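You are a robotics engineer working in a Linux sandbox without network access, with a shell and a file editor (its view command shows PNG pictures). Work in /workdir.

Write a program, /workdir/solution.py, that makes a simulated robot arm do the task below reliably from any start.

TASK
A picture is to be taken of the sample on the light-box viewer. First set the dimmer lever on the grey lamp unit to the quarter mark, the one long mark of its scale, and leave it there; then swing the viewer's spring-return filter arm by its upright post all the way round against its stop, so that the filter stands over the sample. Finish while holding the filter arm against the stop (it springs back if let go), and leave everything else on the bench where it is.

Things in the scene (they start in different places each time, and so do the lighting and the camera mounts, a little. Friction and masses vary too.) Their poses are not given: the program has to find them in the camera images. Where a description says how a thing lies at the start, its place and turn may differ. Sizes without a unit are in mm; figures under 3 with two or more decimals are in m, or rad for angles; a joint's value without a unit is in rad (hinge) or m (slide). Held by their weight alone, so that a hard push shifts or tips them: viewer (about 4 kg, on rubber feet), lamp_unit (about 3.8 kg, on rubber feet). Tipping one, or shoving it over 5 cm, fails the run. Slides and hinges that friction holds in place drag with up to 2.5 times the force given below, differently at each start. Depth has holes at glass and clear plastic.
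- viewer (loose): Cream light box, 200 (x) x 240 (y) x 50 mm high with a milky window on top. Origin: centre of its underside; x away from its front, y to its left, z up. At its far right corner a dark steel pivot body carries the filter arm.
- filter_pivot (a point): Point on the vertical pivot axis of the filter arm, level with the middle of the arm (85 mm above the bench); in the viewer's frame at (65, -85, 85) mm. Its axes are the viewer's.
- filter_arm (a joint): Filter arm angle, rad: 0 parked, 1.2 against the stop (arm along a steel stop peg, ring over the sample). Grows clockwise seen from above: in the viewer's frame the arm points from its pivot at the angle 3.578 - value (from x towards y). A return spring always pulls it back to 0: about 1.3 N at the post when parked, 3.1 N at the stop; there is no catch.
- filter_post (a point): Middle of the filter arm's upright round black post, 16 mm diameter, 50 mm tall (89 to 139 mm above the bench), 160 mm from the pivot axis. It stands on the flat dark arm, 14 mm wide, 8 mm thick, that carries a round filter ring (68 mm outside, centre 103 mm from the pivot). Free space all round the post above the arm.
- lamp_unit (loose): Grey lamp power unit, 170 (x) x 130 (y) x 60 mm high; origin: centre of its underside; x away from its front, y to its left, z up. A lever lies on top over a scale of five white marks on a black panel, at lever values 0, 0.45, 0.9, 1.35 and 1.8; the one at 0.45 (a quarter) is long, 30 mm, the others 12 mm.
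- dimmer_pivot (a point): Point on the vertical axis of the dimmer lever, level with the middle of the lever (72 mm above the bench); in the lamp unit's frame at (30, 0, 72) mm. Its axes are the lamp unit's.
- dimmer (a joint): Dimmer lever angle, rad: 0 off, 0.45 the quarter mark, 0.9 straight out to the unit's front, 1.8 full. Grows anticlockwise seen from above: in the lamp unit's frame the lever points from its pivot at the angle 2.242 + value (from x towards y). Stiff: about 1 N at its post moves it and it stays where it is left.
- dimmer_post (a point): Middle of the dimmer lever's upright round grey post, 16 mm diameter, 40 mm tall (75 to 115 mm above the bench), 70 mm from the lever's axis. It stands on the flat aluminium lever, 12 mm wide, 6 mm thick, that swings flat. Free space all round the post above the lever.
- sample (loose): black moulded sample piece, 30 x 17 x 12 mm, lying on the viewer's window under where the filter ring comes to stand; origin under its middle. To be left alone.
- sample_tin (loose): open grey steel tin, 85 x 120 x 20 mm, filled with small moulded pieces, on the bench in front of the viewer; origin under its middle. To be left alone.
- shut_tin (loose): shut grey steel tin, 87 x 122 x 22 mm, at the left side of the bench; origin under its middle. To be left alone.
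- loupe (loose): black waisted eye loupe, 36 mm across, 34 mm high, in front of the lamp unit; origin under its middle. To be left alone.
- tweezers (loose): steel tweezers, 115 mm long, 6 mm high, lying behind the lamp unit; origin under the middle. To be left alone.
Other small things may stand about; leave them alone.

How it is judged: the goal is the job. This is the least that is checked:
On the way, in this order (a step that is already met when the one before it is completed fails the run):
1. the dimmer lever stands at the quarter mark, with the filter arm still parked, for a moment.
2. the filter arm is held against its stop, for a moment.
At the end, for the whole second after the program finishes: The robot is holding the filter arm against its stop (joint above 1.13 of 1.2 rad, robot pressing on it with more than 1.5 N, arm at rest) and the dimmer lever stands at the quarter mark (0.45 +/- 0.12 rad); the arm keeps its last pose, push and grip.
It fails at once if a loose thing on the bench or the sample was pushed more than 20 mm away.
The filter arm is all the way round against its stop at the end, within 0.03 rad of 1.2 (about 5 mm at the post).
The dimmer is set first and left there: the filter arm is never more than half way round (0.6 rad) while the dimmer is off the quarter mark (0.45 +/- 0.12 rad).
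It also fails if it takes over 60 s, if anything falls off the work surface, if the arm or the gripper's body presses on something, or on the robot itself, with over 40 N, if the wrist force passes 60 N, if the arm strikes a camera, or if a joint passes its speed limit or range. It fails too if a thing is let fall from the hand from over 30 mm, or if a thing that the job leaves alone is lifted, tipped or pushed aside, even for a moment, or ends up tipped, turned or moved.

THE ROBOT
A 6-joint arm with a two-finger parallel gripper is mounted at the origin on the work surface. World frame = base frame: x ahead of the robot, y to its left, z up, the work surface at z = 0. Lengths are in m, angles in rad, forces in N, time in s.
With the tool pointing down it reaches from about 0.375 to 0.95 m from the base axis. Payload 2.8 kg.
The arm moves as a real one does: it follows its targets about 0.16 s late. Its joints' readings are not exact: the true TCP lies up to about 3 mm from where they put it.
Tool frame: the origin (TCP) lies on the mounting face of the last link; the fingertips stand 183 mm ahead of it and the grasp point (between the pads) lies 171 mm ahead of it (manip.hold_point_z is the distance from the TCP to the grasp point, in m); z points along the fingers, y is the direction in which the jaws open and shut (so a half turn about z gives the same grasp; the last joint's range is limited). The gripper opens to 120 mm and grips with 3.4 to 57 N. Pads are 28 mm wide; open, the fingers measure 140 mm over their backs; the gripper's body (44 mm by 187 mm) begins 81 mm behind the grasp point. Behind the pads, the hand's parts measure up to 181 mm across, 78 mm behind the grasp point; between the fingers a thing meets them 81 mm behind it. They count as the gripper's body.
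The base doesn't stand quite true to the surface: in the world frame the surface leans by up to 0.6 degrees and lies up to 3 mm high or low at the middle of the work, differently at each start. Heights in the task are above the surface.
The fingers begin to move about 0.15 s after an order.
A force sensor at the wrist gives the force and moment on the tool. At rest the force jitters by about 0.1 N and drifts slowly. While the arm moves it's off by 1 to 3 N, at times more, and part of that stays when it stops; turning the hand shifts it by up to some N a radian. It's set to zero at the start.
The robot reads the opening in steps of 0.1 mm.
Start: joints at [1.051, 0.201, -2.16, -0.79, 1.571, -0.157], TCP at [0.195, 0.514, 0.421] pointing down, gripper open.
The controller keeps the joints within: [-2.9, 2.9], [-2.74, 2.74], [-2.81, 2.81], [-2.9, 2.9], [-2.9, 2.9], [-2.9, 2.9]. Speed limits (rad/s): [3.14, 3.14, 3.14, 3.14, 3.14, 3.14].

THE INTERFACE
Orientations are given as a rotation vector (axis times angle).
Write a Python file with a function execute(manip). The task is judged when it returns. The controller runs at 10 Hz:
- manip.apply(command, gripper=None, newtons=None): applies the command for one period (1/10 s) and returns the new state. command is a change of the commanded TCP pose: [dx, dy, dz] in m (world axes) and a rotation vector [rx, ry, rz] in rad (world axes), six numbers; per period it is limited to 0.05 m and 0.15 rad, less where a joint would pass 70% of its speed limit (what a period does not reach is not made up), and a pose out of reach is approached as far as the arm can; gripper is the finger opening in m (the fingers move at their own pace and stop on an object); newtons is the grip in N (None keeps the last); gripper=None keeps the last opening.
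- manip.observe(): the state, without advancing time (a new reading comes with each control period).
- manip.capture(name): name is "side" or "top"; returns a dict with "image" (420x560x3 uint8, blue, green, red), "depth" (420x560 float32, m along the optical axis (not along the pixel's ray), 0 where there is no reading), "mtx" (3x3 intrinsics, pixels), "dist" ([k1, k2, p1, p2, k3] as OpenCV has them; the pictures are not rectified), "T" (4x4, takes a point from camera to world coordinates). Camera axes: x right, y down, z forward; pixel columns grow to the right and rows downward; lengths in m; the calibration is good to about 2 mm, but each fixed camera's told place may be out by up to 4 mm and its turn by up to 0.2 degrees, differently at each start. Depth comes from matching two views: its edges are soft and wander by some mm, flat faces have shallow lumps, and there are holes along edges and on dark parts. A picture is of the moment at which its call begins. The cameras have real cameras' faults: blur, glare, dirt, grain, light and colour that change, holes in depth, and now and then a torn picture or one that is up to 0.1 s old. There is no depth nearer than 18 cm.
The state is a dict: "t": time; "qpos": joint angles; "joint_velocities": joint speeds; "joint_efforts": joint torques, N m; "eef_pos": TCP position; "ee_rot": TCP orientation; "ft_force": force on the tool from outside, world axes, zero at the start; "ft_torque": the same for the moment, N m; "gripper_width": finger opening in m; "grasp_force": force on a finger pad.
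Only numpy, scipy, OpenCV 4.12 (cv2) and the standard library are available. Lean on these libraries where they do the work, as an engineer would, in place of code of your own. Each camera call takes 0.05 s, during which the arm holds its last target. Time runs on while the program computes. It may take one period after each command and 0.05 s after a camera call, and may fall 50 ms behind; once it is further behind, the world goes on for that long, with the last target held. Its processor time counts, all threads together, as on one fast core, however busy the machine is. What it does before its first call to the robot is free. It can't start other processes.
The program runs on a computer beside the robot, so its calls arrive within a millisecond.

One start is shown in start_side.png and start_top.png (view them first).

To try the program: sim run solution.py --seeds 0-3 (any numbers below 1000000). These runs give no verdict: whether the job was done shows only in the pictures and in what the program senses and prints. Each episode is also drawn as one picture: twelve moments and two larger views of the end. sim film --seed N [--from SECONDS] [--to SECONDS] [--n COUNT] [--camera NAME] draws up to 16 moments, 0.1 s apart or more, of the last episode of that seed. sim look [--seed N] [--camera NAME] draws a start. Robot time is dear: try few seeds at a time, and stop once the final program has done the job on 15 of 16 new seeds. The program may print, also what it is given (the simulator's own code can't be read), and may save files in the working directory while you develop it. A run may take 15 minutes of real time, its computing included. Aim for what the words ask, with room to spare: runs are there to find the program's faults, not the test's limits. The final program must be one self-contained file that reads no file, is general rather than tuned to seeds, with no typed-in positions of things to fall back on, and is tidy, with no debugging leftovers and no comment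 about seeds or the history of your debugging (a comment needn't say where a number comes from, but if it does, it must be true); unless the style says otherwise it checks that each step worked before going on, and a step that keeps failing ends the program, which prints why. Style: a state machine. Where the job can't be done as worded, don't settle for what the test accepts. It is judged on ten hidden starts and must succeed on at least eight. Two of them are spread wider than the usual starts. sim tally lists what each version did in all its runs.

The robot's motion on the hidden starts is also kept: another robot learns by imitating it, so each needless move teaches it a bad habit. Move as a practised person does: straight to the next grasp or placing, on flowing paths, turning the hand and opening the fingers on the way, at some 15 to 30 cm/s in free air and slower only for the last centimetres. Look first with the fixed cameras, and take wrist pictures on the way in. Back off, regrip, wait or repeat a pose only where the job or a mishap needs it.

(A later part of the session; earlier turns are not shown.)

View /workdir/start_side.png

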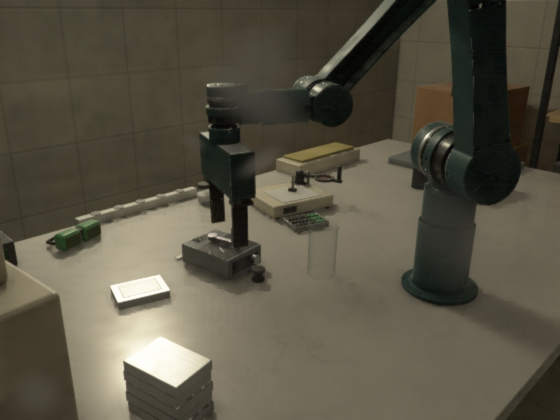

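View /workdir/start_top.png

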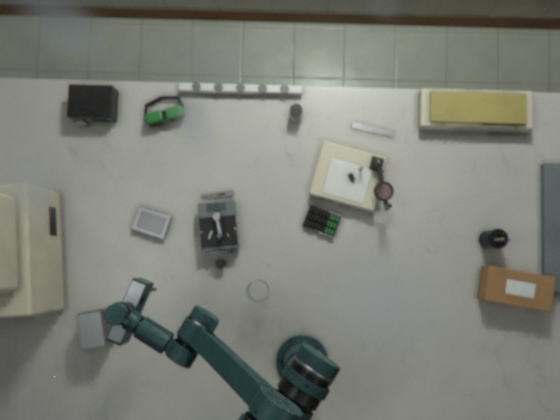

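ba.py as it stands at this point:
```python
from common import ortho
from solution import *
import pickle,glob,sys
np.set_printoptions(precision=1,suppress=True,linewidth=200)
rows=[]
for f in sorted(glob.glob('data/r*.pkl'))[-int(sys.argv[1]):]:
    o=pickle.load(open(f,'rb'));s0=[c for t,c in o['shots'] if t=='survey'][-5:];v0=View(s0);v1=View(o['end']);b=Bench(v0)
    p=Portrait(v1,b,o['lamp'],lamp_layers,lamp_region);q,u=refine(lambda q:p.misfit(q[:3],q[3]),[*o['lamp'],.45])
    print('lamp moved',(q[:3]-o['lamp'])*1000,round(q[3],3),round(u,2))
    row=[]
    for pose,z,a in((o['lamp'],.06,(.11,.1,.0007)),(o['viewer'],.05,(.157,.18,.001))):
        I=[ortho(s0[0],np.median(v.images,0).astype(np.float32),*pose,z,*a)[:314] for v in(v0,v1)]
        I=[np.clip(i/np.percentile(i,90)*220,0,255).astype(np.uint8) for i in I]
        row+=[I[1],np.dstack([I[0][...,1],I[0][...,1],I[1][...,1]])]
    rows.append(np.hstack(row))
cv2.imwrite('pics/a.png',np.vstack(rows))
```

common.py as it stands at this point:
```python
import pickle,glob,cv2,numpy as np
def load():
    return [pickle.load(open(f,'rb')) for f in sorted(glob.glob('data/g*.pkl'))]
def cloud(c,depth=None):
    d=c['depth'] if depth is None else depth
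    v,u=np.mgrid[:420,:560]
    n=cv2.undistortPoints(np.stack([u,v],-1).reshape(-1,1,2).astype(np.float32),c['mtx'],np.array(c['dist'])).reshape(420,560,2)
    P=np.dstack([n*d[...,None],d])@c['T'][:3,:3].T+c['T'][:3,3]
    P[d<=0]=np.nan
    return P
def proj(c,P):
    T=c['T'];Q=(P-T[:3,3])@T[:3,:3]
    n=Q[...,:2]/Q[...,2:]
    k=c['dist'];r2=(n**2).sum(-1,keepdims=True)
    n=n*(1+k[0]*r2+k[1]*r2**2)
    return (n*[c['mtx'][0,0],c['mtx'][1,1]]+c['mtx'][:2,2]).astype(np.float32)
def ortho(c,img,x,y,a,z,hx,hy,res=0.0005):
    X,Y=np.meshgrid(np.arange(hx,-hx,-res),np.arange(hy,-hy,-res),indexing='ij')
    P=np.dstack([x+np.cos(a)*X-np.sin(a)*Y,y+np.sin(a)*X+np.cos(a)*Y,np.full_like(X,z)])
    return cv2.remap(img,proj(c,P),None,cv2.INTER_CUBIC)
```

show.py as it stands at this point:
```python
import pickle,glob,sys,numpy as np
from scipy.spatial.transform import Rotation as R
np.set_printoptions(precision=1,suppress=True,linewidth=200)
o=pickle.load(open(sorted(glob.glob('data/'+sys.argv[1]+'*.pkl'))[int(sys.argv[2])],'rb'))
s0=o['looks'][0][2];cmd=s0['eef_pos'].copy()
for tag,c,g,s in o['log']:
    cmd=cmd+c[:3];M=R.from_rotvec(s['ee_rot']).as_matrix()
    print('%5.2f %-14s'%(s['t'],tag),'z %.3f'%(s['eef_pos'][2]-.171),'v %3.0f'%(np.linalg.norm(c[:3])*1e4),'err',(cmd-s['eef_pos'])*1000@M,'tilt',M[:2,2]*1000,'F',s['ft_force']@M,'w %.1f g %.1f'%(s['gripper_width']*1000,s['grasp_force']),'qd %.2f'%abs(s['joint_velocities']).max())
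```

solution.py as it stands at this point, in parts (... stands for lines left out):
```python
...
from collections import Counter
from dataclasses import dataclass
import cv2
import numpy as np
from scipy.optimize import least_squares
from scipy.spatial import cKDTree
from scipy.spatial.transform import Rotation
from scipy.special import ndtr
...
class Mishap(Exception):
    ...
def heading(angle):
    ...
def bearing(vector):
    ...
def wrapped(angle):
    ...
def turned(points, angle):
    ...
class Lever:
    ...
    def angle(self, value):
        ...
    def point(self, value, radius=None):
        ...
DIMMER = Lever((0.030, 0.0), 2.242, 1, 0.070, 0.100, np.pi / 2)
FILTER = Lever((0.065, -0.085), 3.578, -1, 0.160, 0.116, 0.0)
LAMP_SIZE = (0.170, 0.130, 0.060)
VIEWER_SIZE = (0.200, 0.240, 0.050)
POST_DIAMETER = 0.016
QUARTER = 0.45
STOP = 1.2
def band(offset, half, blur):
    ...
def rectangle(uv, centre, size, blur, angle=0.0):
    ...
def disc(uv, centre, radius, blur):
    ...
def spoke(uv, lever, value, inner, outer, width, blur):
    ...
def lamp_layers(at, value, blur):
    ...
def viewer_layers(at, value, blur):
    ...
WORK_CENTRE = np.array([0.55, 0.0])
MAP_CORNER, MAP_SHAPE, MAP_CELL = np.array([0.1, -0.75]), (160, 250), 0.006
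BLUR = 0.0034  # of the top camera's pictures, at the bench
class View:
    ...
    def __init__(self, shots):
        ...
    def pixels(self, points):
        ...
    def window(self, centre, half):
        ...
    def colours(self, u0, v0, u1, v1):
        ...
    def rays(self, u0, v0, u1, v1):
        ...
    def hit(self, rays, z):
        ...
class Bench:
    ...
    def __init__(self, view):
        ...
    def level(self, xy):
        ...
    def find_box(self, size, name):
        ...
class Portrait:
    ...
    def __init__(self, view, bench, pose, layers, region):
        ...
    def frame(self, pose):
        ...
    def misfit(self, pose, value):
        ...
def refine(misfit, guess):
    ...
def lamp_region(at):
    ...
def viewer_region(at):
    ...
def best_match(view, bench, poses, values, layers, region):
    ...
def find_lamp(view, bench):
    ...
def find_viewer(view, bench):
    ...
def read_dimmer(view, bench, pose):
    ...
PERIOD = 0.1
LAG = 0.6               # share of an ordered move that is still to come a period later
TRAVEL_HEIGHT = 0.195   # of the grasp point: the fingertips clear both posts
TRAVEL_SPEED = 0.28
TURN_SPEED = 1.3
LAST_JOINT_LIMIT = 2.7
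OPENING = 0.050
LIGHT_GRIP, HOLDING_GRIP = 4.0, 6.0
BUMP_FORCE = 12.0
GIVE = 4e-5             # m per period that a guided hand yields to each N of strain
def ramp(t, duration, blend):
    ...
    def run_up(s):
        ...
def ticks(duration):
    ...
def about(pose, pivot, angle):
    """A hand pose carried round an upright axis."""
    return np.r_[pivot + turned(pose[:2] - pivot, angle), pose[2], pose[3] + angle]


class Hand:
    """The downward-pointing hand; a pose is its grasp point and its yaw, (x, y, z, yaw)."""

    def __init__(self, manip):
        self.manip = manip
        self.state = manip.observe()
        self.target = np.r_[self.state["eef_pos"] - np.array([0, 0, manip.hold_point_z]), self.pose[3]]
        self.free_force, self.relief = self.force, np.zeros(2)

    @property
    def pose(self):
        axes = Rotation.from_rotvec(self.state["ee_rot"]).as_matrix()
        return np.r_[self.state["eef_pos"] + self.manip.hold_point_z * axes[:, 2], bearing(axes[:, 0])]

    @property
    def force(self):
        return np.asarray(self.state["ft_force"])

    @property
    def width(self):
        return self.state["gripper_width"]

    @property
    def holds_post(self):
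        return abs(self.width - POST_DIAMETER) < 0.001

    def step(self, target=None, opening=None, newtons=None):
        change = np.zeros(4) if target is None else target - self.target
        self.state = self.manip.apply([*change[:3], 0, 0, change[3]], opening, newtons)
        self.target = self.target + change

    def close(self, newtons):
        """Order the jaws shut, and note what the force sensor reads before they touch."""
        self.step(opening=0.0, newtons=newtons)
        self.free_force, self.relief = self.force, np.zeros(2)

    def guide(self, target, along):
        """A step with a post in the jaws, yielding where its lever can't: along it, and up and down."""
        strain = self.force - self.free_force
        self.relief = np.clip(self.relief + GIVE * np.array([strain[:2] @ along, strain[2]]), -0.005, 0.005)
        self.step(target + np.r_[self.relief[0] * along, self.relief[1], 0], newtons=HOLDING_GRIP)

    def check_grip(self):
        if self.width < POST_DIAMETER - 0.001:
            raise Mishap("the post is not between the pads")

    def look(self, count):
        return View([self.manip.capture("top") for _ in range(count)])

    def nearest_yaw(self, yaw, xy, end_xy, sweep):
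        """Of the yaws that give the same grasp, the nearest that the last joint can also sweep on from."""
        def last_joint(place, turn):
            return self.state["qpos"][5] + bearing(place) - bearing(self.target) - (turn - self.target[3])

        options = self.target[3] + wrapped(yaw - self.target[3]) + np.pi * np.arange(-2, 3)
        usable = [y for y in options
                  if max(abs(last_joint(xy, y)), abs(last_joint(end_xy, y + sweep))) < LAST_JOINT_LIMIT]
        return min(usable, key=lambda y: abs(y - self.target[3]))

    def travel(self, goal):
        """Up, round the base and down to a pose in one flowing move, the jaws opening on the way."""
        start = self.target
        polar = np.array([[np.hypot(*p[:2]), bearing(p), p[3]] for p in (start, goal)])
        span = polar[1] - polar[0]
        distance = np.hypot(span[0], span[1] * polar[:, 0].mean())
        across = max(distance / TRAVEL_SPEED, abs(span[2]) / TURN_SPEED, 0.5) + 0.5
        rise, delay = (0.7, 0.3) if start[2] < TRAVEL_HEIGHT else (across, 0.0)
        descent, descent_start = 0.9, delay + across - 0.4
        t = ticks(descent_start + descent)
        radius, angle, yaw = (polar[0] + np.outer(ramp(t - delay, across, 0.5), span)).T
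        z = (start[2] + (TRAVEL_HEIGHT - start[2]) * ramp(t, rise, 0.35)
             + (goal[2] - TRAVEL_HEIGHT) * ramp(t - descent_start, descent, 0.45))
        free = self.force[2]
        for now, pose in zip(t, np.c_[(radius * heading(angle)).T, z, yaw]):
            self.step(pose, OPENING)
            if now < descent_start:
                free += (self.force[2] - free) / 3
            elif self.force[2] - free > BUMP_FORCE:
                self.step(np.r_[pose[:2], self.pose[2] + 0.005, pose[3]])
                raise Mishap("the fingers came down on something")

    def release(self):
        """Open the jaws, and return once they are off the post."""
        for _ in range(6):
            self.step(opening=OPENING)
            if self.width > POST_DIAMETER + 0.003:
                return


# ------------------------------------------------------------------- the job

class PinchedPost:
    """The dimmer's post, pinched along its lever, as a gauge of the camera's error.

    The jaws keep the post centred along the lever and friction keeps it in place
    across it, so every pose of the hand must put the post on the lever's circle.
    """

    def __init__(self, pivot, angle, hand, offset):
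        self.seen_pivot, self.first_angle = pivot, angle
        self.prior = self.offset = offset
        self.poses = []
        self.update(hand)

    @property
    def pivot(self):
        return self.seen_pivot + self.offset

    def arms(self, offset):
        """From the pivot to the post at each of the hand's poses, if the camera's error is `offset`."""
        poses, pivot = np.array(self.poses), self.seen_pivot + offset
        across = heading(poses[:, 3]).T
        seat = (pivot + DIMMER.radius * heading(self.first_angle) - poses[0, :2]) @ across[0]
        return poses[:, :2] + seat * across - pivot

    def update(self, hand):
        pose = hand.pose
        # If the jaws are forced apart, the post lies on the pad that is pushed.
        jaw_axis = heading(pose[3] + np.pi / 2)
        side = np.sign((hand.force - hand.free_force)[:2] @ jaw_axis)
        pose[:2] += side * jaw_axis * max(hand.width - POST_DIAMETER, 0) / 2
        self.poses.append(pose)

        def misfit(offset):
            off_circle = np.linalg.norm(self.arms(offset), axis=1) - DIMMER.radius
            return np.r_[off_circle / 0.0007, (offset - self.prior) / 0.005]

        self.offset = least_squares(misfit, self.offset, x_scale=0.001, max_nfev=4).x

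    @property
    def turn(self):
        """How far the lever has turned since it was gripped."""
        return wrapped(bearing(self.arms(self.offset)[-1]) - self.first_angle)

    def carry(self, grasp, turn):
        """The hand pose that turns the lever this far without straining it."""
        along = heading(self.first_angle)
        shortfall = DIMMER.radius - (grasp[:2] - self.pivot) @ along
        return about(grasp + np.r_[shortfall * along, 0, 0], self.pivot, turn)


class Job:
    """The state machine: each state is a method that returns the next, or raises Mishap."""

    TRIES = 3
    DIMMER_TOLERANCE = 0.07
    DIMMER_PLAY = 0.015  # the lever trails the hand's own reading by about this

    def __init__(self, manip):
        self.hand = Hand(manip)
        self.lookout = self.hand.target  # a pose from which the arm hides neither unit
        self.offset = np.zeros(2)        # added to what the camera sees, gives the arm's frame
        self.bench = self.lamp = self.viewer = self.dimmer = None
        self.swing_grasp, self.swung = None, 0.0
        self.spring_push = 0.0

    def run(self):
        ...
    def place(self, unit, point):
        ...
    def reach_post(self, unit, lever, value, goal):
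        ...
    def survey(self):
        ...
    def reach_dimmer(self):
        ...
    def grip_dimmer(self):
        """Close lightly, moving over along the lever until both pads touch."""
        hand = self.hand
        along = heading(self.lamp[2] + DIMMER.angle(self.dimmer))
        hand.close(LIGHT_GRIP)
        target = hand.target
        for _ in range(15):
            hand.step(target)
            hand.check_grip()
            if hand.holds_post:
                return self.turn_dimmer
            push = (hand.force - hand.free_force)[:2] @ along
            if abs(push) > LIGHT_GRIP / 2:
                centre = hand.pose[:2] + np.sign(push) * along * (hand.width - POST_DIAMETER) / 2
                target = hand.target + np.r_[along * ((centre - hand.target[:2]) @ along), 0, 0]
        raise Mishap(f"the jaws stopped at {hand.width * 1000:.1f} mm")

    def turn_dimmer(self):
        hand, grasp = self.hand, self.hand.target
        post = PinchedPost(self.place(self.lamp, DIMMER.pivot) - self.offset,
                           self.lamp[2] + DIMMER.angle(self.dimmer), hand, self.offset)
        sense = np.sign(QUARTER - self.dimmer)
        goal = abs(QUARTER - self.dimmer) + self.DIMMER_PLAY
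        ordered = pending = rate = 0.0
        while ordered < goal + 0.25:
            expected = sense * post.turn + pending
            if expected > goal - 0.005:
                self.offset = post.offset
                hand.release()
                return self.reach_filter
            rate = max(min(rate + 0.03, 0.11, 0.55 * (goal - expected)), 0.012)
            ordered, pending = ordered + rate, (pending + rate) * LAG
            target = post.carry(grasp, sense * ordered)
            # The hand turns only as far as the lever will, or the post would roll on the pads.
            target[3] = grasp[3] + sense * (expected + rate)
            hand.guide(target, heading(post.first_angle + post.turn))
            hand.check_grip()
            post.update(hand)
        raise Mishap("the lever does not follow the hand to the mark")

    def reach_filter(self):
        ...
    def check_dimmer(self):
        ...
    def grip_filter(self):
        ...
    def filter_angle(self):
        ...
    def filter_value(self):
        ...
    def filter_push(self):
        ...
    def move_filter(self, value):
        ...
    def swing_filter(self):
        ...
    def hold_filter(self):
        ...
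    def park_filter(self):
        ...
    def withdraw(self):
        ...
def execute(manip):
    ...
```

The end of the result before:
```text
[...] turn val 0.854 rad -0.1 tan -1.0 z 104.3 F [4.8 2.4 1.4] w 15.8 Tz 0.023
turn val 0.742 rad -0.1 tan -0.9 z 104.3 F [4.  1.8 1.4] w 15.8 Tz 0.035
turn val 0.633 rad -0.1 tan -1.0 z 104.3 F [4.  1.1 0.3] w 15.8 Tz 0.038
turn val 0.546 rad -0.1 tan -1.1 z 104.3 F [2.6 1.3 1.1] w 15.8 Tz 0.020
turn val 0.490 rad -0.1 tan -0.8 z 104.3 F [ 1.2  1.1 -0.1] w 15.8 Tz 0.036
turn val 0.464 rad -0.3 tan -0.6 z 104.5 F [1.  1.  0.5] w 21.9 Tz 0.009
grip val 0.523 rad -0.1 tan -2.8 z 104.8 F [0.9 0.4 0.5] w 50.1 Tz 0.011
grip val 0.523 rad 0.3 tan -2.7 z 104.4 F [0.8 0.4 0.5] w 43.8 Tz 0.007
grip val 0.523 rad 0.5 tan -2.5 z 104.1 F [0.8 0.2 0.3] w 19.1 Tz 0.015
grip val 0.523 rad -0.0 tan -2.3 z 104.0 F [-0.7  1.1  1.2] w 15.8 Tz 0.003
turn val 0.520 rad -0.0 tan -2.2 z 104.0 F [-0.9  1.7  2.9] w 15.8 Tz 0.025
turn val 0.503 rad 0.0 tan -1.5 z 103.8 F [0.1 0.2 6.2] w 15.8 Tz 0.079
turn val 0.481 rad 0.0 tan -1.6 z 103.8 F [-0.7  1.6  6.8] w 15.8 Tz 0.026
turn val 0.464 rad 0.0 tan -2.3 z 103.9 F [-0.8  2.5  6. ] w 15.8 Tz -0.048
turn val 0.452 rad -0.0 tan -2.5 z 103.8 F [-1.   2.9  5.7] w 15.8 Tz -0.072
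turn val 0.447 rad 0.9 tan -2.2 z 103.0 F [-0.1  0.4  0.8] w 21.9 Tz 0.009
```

```bash
cd /workdir; cat > exp2.py <<'E'
import sys,pickle,time
sys.path.insert(0,'/workdir')
from solution import *
def execute(m):
    j=Job(m);j.survey();h=j.hand;L=j.lamp;val=j.dimmer;out=[]
    j.offset=np.array([.008,.002]);P=j.place(L,DIMMER.pivot);print(val,L)
    def wait(n):
        for _ in range(n):h.step()
    for mode,goal in (('t',1.46),('t',.9),('t',.45),('r',1.46),('r',.45),('t',1.46)):
        post=j.place(L,DIMMER.point(val))
        yaw=h.nearest_yaw(L[2]+DIMMER.angle(val)+(np.pi/2 if mode=='r' else 0),post,post,goal-val)
        h.travel(np.r_[post,.1+j.bench.level(post),yaw]);wait(2);h.close(6);wait(6)
        def rec():
            p=h.pose;a=bearing(p[:2]-P);F=h.force-h.free_force
            return 'pos %.3f rad %.1f yaw %.3f Fr %.1f Ft %.1f Fz %.1f'%(wrapped(a-L[2]-DIMMER.zero),(np.linalg.norm(p[:2]-P)-.07)*1000,(p[3]-L[2]-DIMMER.zero-(np.pi/2 if mode=='r' else 0)+.5)%np.pi-.5,F[:2]@heading(a),F[:2]@heading(a+np.pi/2),F[2])
        a=rec();s=h.target;T=abs(goal-val)+.4
        for t in ticks(T): h.guide(about(s,P,(goal-val)*ramp(t,T,.4)),heading(bearing(h.pose[:2]-P)))
        wait(4);b=rec();h.release();wait(1)
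        h.travel(np.r_[P+[-.06,-.17],.196,h.target[3]]);wait(1)
        v=h.look(4);new=read_dimmer(v,j.bench,L)
        print(mode,'seen %.3f -> %.3f |'%(val,new),a,'|',b);val=new;out.append((v.images,v.depths))
E
sim run exp2.py --seeds 11 2>&1 | grep -v drawn
```

```text
seed 11: ran (44.28 s, 0.43 s of it while the program computed)
  peaks (forces smoothed over 0.04 s; joint_speed as a share of its limit): {'wrist_N': 11.63, 'joint_speed': 0.51}
  printed:
    1.46064432581638 [ 0.55647034  0.33684097 -0.50743557]
    t seen 1.461 -> 1.432 | pos 1.436 rad -1.6 yaw 1.460 Fr 0.9 Ft 1.4 Fz 3.2 | pos 1.435 rad -1.5 yaw 1.460 Fr -2.2 Ft 1.1 Fz 2.3
    t seen 1.432 -> 0.895 | pos 1.407 rad -1.4 yaw 1.431 Fr 1.2 Ft 1.4 Fz 2.4 | pos 0.879 rad -1.2 yaw 0.900 Fr -3.8 Ft 1.6 Fz 0.3
    t seen 0.895 -> 0.462 | pos 0.860 rad -0.1 yaw 0.895 Fr 0.6 Ft 1.2 Fz 2.2 | pos 0.434 rad 0.0 yaw 0.450 Fr -2.6 Ft 0.0 Fz -0.2
    r seen 0.462 -> 1.399 | pos 0.430 rad -0.2 yaw 0.462 Fr -2.1 Ft 0.8 Fz 1.2 | pos 1.381 rad -0.1 yaw 1.467 Fr -0.6 Ft -0.3 Fz 4.2
    r seen 1.399 -> 0.507 | pos 1.356 rad -0.2 yaw 1.400 Fr 4.4 Ft -0.3 Fz 4.5 | pos 0.440 rad -0.2 yaw 0.449 Fr -3.2 Ft 1.1 Fz -2.1
    t seen 0.507 -> 1.435 | pos 0.473 rad 0.9 yaw 0.507 Fr 0.1 Ft 1.0 Fz 2.3 | pos 1.427 rad 1.0 yaw 1.462 Fr 0.5 Ft -1.2 Fz -7.9
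1 run
```

```bash
cd /workdir; python3 - <<'E'
s=open('solution.py').read()
def rep(a,b):
    global s
    assert s.count(a)==1,a
    s=s.replace(a,b)
def between(a,b,new):
    global s
    i=s.index(a);j=s.index(b,i);s=s[:i]+new+s[j:]
between('    def __init__(self, pivot, angle','    @property','''    def __init__(self, pivot, angle, touch, offset):
        """`pivot` and `angle` are as seen; `touch` is the hand's pose as the jaws met the post."""
        self.seen_pivot, self.first_angle, self.touch = pivot, angle, touch
        self.prior = self.offset = offset
        self.poses = []

''')
rep('''        across = heading(poses[:, 3]).T
        seat = (pivot + DIMMER.radius * heading(self.first_angle) - poses[0, :2]) @ across[0]
        return poses[:, :2] + seat * across - pivot
''','''        seat = (pivot + DIMMER.radius * heading(self.first_angle) - self.touch[:2]) @ heading(self.touch[3])
        return poses[:, :2] + seat * heading(poses[:, 3]).T - pivot
''')
rep('''        target = hand.target
        for _ in range(15):
            hand.step(target)
            hand.check_grip()
''','''        target = hand.target
        for _ in range(15):
            if hand.state["grasp_force"] < LIGHT_GRIP / 2:
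                self.touch = hand.pose
            hand.step(target)
            hand.check_grip()
''')
rep('''        self.bench = self.lamp = self.viewer = self.dimmer = None
        self.swing_grasp, self.swung = None, 0.0
        self.spring_push = 0.0''','''        self.bench = self.lamp = self.viewer = self.dimmer = None
        self.touch = None                # the hand's pose as it met the dimmer's post
        self.swing_grasp = None          # its target as it gripped the filter's post
        self.swung = 0.0                 # the filter value last ordered
        self.spring_push = 0.0           # the reading of filter_push just short of the stop''')
rep('''self.lamp[2] + DIMMER.angle(self.dimmer), hand, self.offset)
''','''self.lamp[2] + DIMMER.angle(self.dimmer), self.touch, self.offset)
        post.update(hand)
''')
rep(" + self.DIMMER_PLAY","")
rep("    DIMMER_PLAY = 0.015  # the lever trails the hand's own reading by about this\n","")
rep('''            expected = sense * post.turn + pending
            if expected > goal - 0.005:
                self.offset = post.offset
                hand.release()
                return self.reach_filter
''','''            if sense * post.turn >= goal:
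                self.offset = post.offset
                hand.release()
                return self.reach_filter
            expected = sense * post.turn + pending
''')
rep("0.55 * (goal - expected)), 0.012)","0.6 * (goal - expected)), 0.014)")
open('solution.py','w').write(s)
E
sim run dbg.py --seeds 1,3,10,11,2,4 2>&1 | grep -v -e drawn -e printed; python3 ba.py 6
```

View /workdir/pics/a.png

```text
seed 1: ran (14.37 s, 0.57 s of it while the program computed)
  peaks (forces smoothed over 0.04 s; joint_speed as a share of its limit): {'wrist_N': 13.87, 'joint_speed': 0.44}
    Done: the dimmer is at the quarter mark and the filter arm is held against its stop.
    RES T 11.7 dimmer 1.01 -> 0.421 0.425 off [ 4.8 -6.3] filter 1.220 press 9.5 F 12/17 w 17.6 qd 0.001 vshift [-2.   3.5] 0.88 lamp [0.6, -0.16, -0.54] viewer [0.66, 0.15, -0.17]
seed 3: ran (15.81 s, 0.61 s of it while the program computed)
  peaks (forces smoothed over 0.04 s; joint_speed as a share of its limit): {'wrist_N': 17.25, 'joint_speed': 0.47}
    Done: the dimmer is at the quarter mark and the filter arm is held against its stop.
    RES T 13.1 dimmer 1.06 -> 0.447 0.448 off [3.4 3.5] filter 1.215 press 8.7 F 17/16 w 16.5 qd 0.001 vshift [-0.5  1. ] 0.99 lamp [0.56, -0.28, -0.18] viewer [0.47, 0.33, 0.19]
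seed 10: ran (15.53 s, 0.53 s of it while the program computed)
  peaks (forces smoothed over 0.04 s; joint_speed as a share of its limit): {'wrist_N': 14.3, 'joint_speed': 0.44}
    Done: the dimmer is at the quarter mark and the filter arm is held against its stop.
    RES T 12.9 dimmer 1.70 -> 0.464 0.463 off [ 6.3 -1.7] filter 1.210 press 7.1 F 15/12 w 15.8 qd 0.001 vshift [-3.5  2.5] 0.93 lamp [0.62, 0.19, 0.26] viewer [0.55, -0.25, -0.18]
seed 11: ran (15.44 s, 0.54 s of it while the program computed)
  peaks (forces smoothed over 0.04 s; joint_speed as a share of its limit): {'wrist_N': 15.52, 'joint_speed': 0.45}
    Done: the dimmer is at the quarter mark and the filter arm is held against its stop.
    RES T 12.8 dimmer 1.46 -> 0.448 0.447 off [8.2 1.8] filter 1.198 press 8.1 F 16/12 w 15.9 qd 0.001 vshift [-3.   5.5] 0.94 lamp [0.56, 0.34, -0.51] viewer [0.45, -0.23, -0.16]
seed 2: stopped at 20.10 s: the program stopped with an error, or used up its computing time (20.1 s, 1.05 s of it while the program computed)
  peaks (forces smoothed over 0.04 s; joint_speed as a share of its limit): {'wrist_N': 11.71, 'joint_speed': 0.36}
    Traceback (most recent call last):
      File "/workdir/dbg.py", line 26, in execute
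        d1,d2=rd(S.View(chk)),rd(v)
                 ~~~~~~^^^^^
      File "/workdir/solution.py", line 133, in __init__
        first = shots[0]
                ~~~~~^^^
    IndexError: list index out of range
    grip_dimmer: the jaws stopped at 19.4 mm
    grip_dimmer: the jaws stopped at 19.5 mm
    grip_dimmer: the jaws stopped at 19.7 mm
    Giving up: grip_dimmer failed 3 times.
seed 4: ran (14.37 s, 0.57 s of it while the program computed)
  peaks (forces smoothed over 0.04 s; joint_speed as a share of its limit): {'wrist_N': 16.28, 'joint_speed': 0.45}
    Done: the dimmer is at the quarter mark and the filter arm is held against its stop.
    RES T 11.7 dimmer 1.41 -> 0.428 0.426 off [3.5 1.2] filter 1.219 press 8.3 F 15/14 w 17.9 qd 0.002 vshift [-1.5  4.5] 0.94 lamp [0.58, 0.21, 0.14] viewer [0.65, -0.08, -0.35]
6 run
lamp moved [-0.1 -0.2 -6.6] 0.443 0.19
lamp moved [ 0.   0.  -1.9] 0.425 0.1
lamp moved [-0.2 -0.4 -1.4] 0.448 0.15
lamp moved [-1.9 -0.4 -1.2] 0.463 0.12
lamp moved [-0.2 -0.2 -6.8] 0.447 0.2
lamp moved [-0.8 -0.1 -3.2] 0.426 0.15
```

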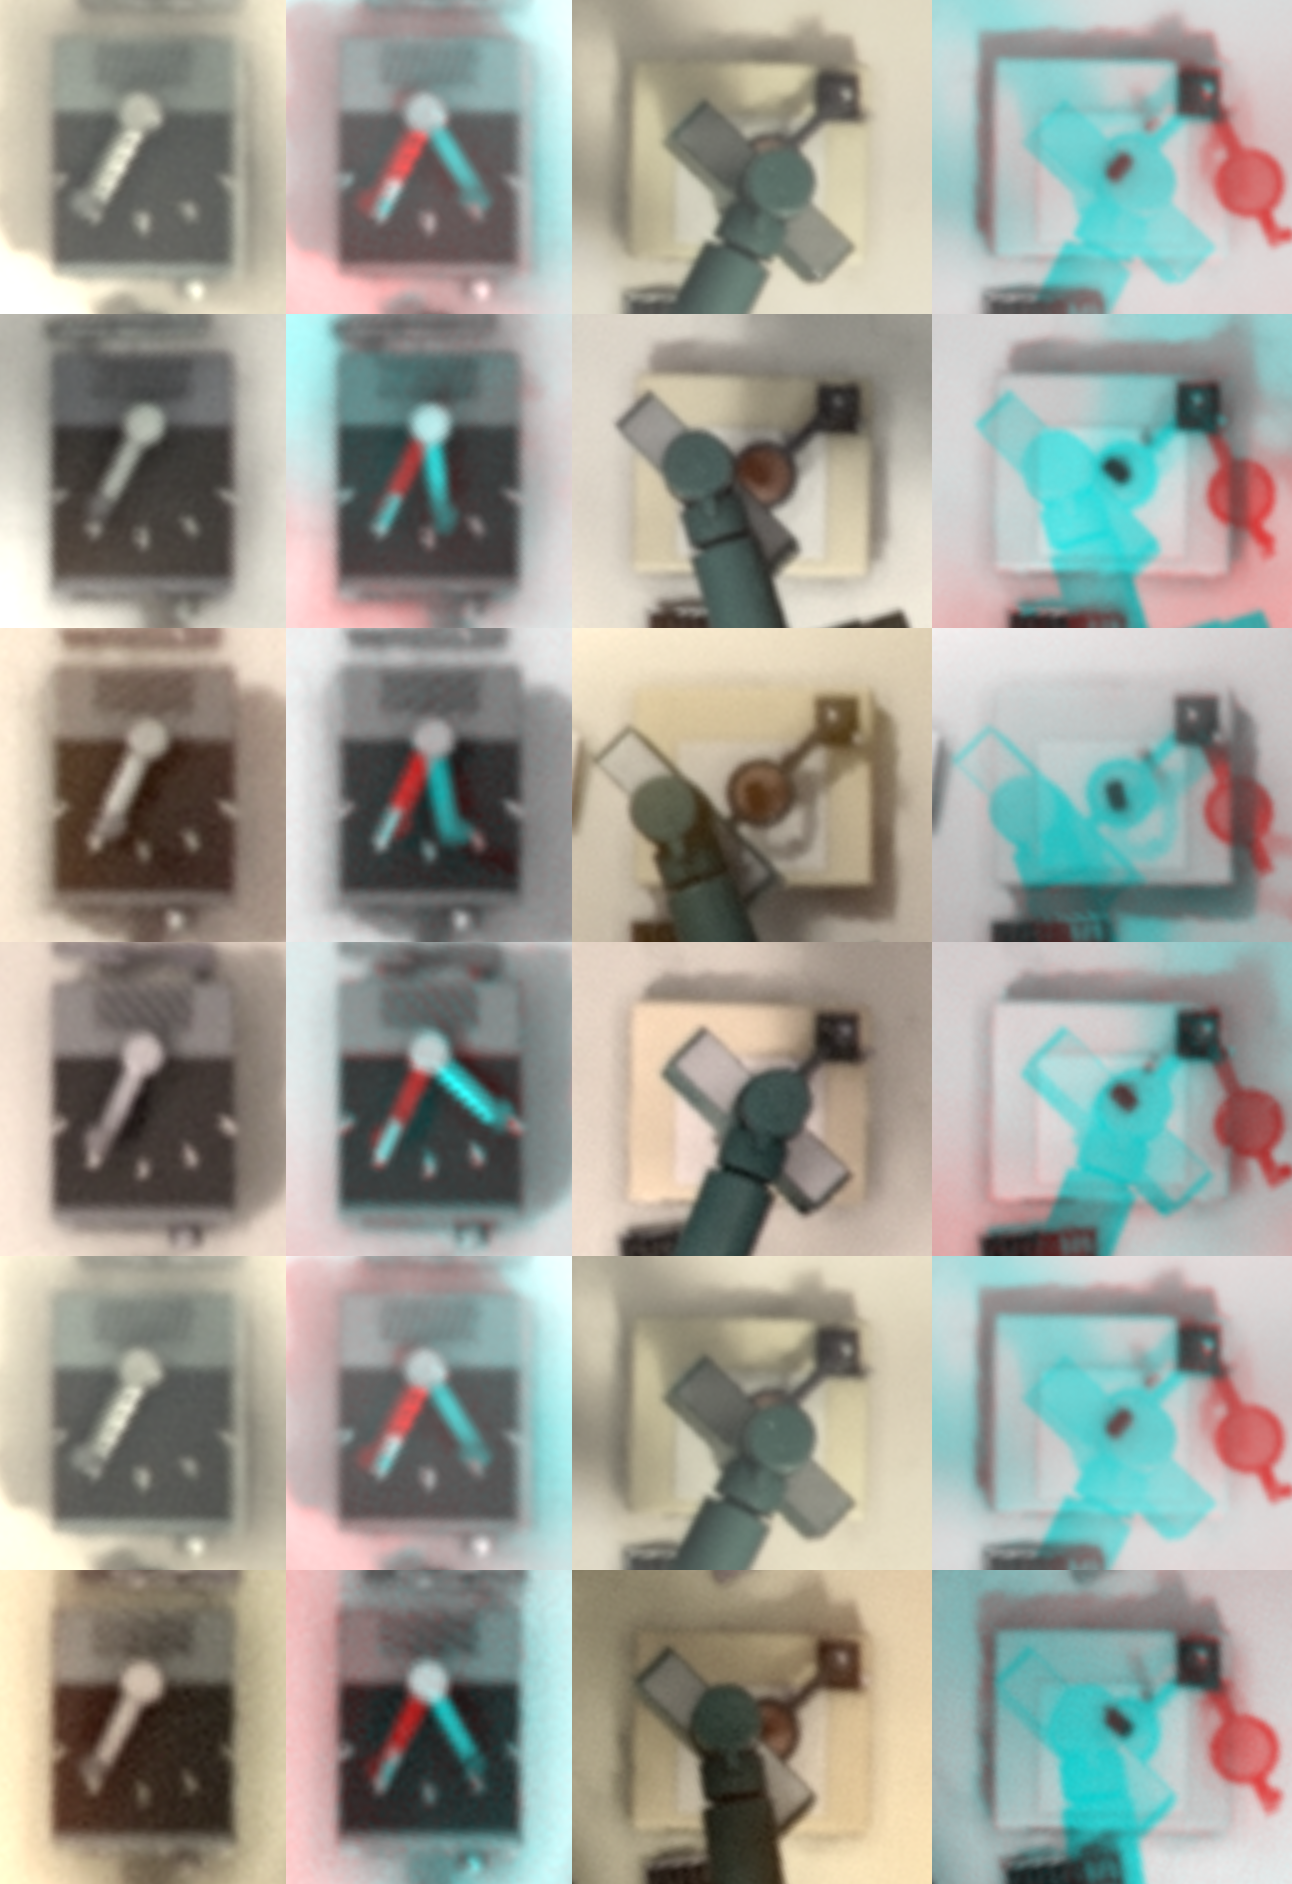

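```bash
cd /workdir; cat > zv.py <<'E'
from common import ortho
from solution import *
import pickle,glob,sys
np.set_printoptions(precision=1,suppress=True,linewidth=200)
rows=[]
for f in sorted(glob.glob('data/r*.pkl'))[-3:]:
    o=pickle.load(open(f,'rb'));s0=[c for t,c in o['shots'] if t=='survey'][-5:];s1=[c for t,c in o['shots'] if t=='check_dimmer'][-3:]
    row=[]
    for s in (s0,s1,o['end']):
        I=ortho(s0[0],np.median([c['image'] for c in s],0).astype(np.float32),*o['viewer'],.05,.14,.15,.0005)
        I=np.clip(I/np.percentile(I,90)*220,0,255).astype(np.uint8)
        cv2.rectangle(I,(60,80),(540,480),(0,0,255));cv2.rectangle(I,(154,194),(446,446),(0,0,255));cv2.rectangle(I,(428,102),(512,198),(0,255,0))
        row.append(I)
    rows.append(np.hstack(row))
cv2.imwrite('pics/a.png',np.vstack(rows))
E
python3 zv.py; python3 show.py r -2 | grep -E "_filter|after" | tail -36
```

View /workdir/pics/a.png

```text
 9.26 reach_filter   z 0.187 v 168 err [-6.6  1.2 31.9] tilt [ 5.3 -7.8] F [-1.4 -1.1 -0.3] w 50.1 g 0.0 qd 0.44
 9.36 reach_filter   z 0.173 v 167 err [-4.4  0.2 34.2] tilt [ 5.1 -7.4] F [-1.1 -1.1  0.1] w 50.1 g 0.0 qd 0.54
 9.46 reach_filter   z 0.157 v 129 err [-3.8 -0.1 30.7] tilt [ 4.  -5.8] F [-0.4 -1.  -0.1] w 50.1 g 0.0 qd 0.52
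 9.56 reach_filter   z 0.142 v  71 err [-3.5 -0.  23.1] tilt [ 2.8 -4.1] F [-0.9 -0.3  0.7] w 50.1 g 0.0 qd 0.40
 9.66 reach_filter   z 0.132 v  21 err [-3.5  0.  15. ] tilt [ 2.4 -3.3] F [-0.1 -0.4  0.3] w 50.1 g 0.0 qd 0.26
 9.76 reach_filter   z 0.126 v   1 err [-3.1  0.5  9.4] tilt [ 2.2 -3.2] F [-0.9 -1.3 -0. ] w 50.1 g 0.0 qd 0.13
10.01 grip_filter    z 0.122 v   0 err [-2.1  1.2  5.4] tilt [ 1.2 -1.7] F [-1.  -1.3 -0.5] w 50.1 g 0.0 qd 0.01
10.11 grip_filter    z 0.121 v   0 err [-1.9  1.4  4.9] tilt [ 0.9 -1.2] F [-0.8 -1.2 -0.6] w 43.8 g 0.0 qd 0.01
10.21 grip_filter    z 0.121 v   0 err [-1.8  1.3  4.7] tilt [ 0.4 -1.5] F [-0.7  1.   0.6] w 19.1 g 0.6 qd 0.01
10.31 grip_filter    z 0.121 v   0 err [-1.7  1.3  4.6] tilt [ 0.6 -1.6] F [-0.5  0.3 -0.5] w 15.8 g 6.0 qd 0.00
10.41 swing_filter   z 0.121 v  40 err [-1.6 -2.6  4.6] tilt [ 1.  -1.6] F [-0.3  0.9 -0.5] w 15.8 g 6.0 qd 0.03
10.51 swing_filter   z 0.121 v  80 err [-1.  -8.6  4.4] tilt [ 3.4 -1.8] F [ 2.3  0.4 -5.5] w 15.8 g 6.0 qd 0.31
10.61 swing_filter   z 0.121 v 120 err [  0.2 -16.2   3.8] tilt [ 7.3 -1.9] F [  3.9   1.  -10.3] w 15.8 g 6.0 qd 0.56
10.71 swing_filter   z 0.121 v 160 err [  0.9 -22.8   3.4] tilt [ 7.6 -1.7] F [ 4.   0.5 -9.3] w 15.8 g 6.0 qd 0.86
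10.81 swing_filter   z 0.121 v 176 err [  1.1 -26.7   3.1] tilt [ 7.  -0.7] F [ 4.2  0.8 -6.7] w 15.8 g 6.0 qd 1.12
10.91 swing_filter   z 0.121 v 176 err [  0.8 -27.9   2.9] tilt [6.5 0.7] F [ 5.7  0.5 -3.1] w 15.8 g 6.0 qd 1.27
11.01 swing_filter   z 0.121 v 176 err [  0.6 -28.2   2.9] tilt [6.2 2.1] F [7.5 1.1 0.4] w 15.8 g 6.0 qd 1.36
11.11 swing_filter   z 0.121 v 175 err [  0.5 -28.2   2.9] tilt [4.2 1.8] F [6.1 1.7 1.1] w 15.8 g 6.0 qd 1.41
11.21 swing_filter   z 0.121 v 157 err [  0.1 -26.6   2.9] tilt [3.1 1.4] F [7.8 1.8 1.9] w 15.8 g 6.0 qd 1.39
11.31 swing_filter   z 0.121 v 139 err [ -0.2 -24.3   3. ] tilt [2.1 0.9] F [8.1 1.6 2.9] w 15.8 g 6.0 qd 1.31
11.41 swing_filter   z 0.121 v 121 err [ -0.6 -21.7   3.1] tilt [ 1.4 -0.3] F [7.  2.  2.8] w 15.8 g 6.0 qd 1.18
11.51 swing_filter   z 0.121 v 103 err [ -0.4 -18.9   3.2] tilt [ 0.5 -1.1] F [8.1 1.5 3.3] w 15.8 g 6.0 qd 1.04
11.61 swing_filter   z 0.121 v  85 err [  1.1 -16.3   3.4] tilt [-0.1 -2.1] F [8.9 1.8 4.2] w 15.8 g 6.0 qd 0.89
11.71 swing_filter   z 0.121 v  68 err [  2.1 -13.7   3.7] tilt [-0.3 -3. ] F [7.6 1.7 9.2] w 15.8 g 6.0 qd 0.74
11.81 swing_filter   z 0.121 v  50 err [  2.6 -11.2   4.1] tilt [-1.2 -2.7] F [5.4 1.7 8.1] w 15.8 g 6.0 qd 0.59
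11.91 swing_filter   z 0.121 v  22 err [ 2.5 -7.5  4.4] tilt [-0.6 -2.7] F [1.2 2.8 3.7] w 15.8 g 6.0 qd 0.41
12.01 swing_filter   z 0.121 v  11 err [ 2.4 -4.9  4.4] tilt [ 0.1 -2.7] F [-1.9  2.1 -1.9] w 15.8 g 6.0 qd 0.25
12.11 swing_filter   z 0.120 v  12 err [ 2.1 -2.9  4.3] tilt [ 0.  -1.6] F [-6.1  2.6 -7.8] w 15.8 g 6.0 qd 0.16
12.21 swing_filter   z 0.120 v  12 err [ 1.9 -2.   3.9] tilt [-0.  -1.5] F [-6.5  2.8 -7.4] w 15.8 g 6.0 qd 0.12
12.31 swing_filter   z 0.121 v  13 err [ 1.7 -1.9  3.7] tilt [-0.5 -1.9] F [-4.1  3.  -4.9] w 15.8 g 6.0 qd 0.11
12.41 swing_filter   z 0.121 v  13 err [ 1.5 -1.8  3.5] tilt [-1.1 -1.8] F [-3.5  2.7 -4.3] w 15.8 g 6.0 qd 0.11
12.51 swing_filter   z 0.120 v  13 err [ 1.3 -1.7  3.3] tilt [-4.  -3.6] F [-5.1  7.  -5.5] w 15.8 g 6.0 qd 0.10
12.61 hold_filter    z 0.120 v   0 err [ 1.3 -0.8  3.3] tilt [-6.1 -5.5] F [-3.9  9.1 -4.9] w 15.8 g 6.0 qd 0.07
12.71 hold_filter    z 0.120 v   0 err [ 1.3 -0.5  3.3] tilt [-7.  -6.3] F [-3.7 10.  -4.7] w 15.8 g 6.0 qd 0.03
12.81 hold_filter    z 0.120 v   0 err [ 1.3 -0.4  3.3] tilt [-7.4 -6.6] F [-3.7 10.3 -4.9] w 15.8 g 6.0 qd 0.01
13.81 after          z 0.120 v   0 err [ 1.3 -0.4  3.2] tilt [-7.6 -6.6] F [-3.9 10.3 -4.7] w 15.9 g 6.0 qd 0.00
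```

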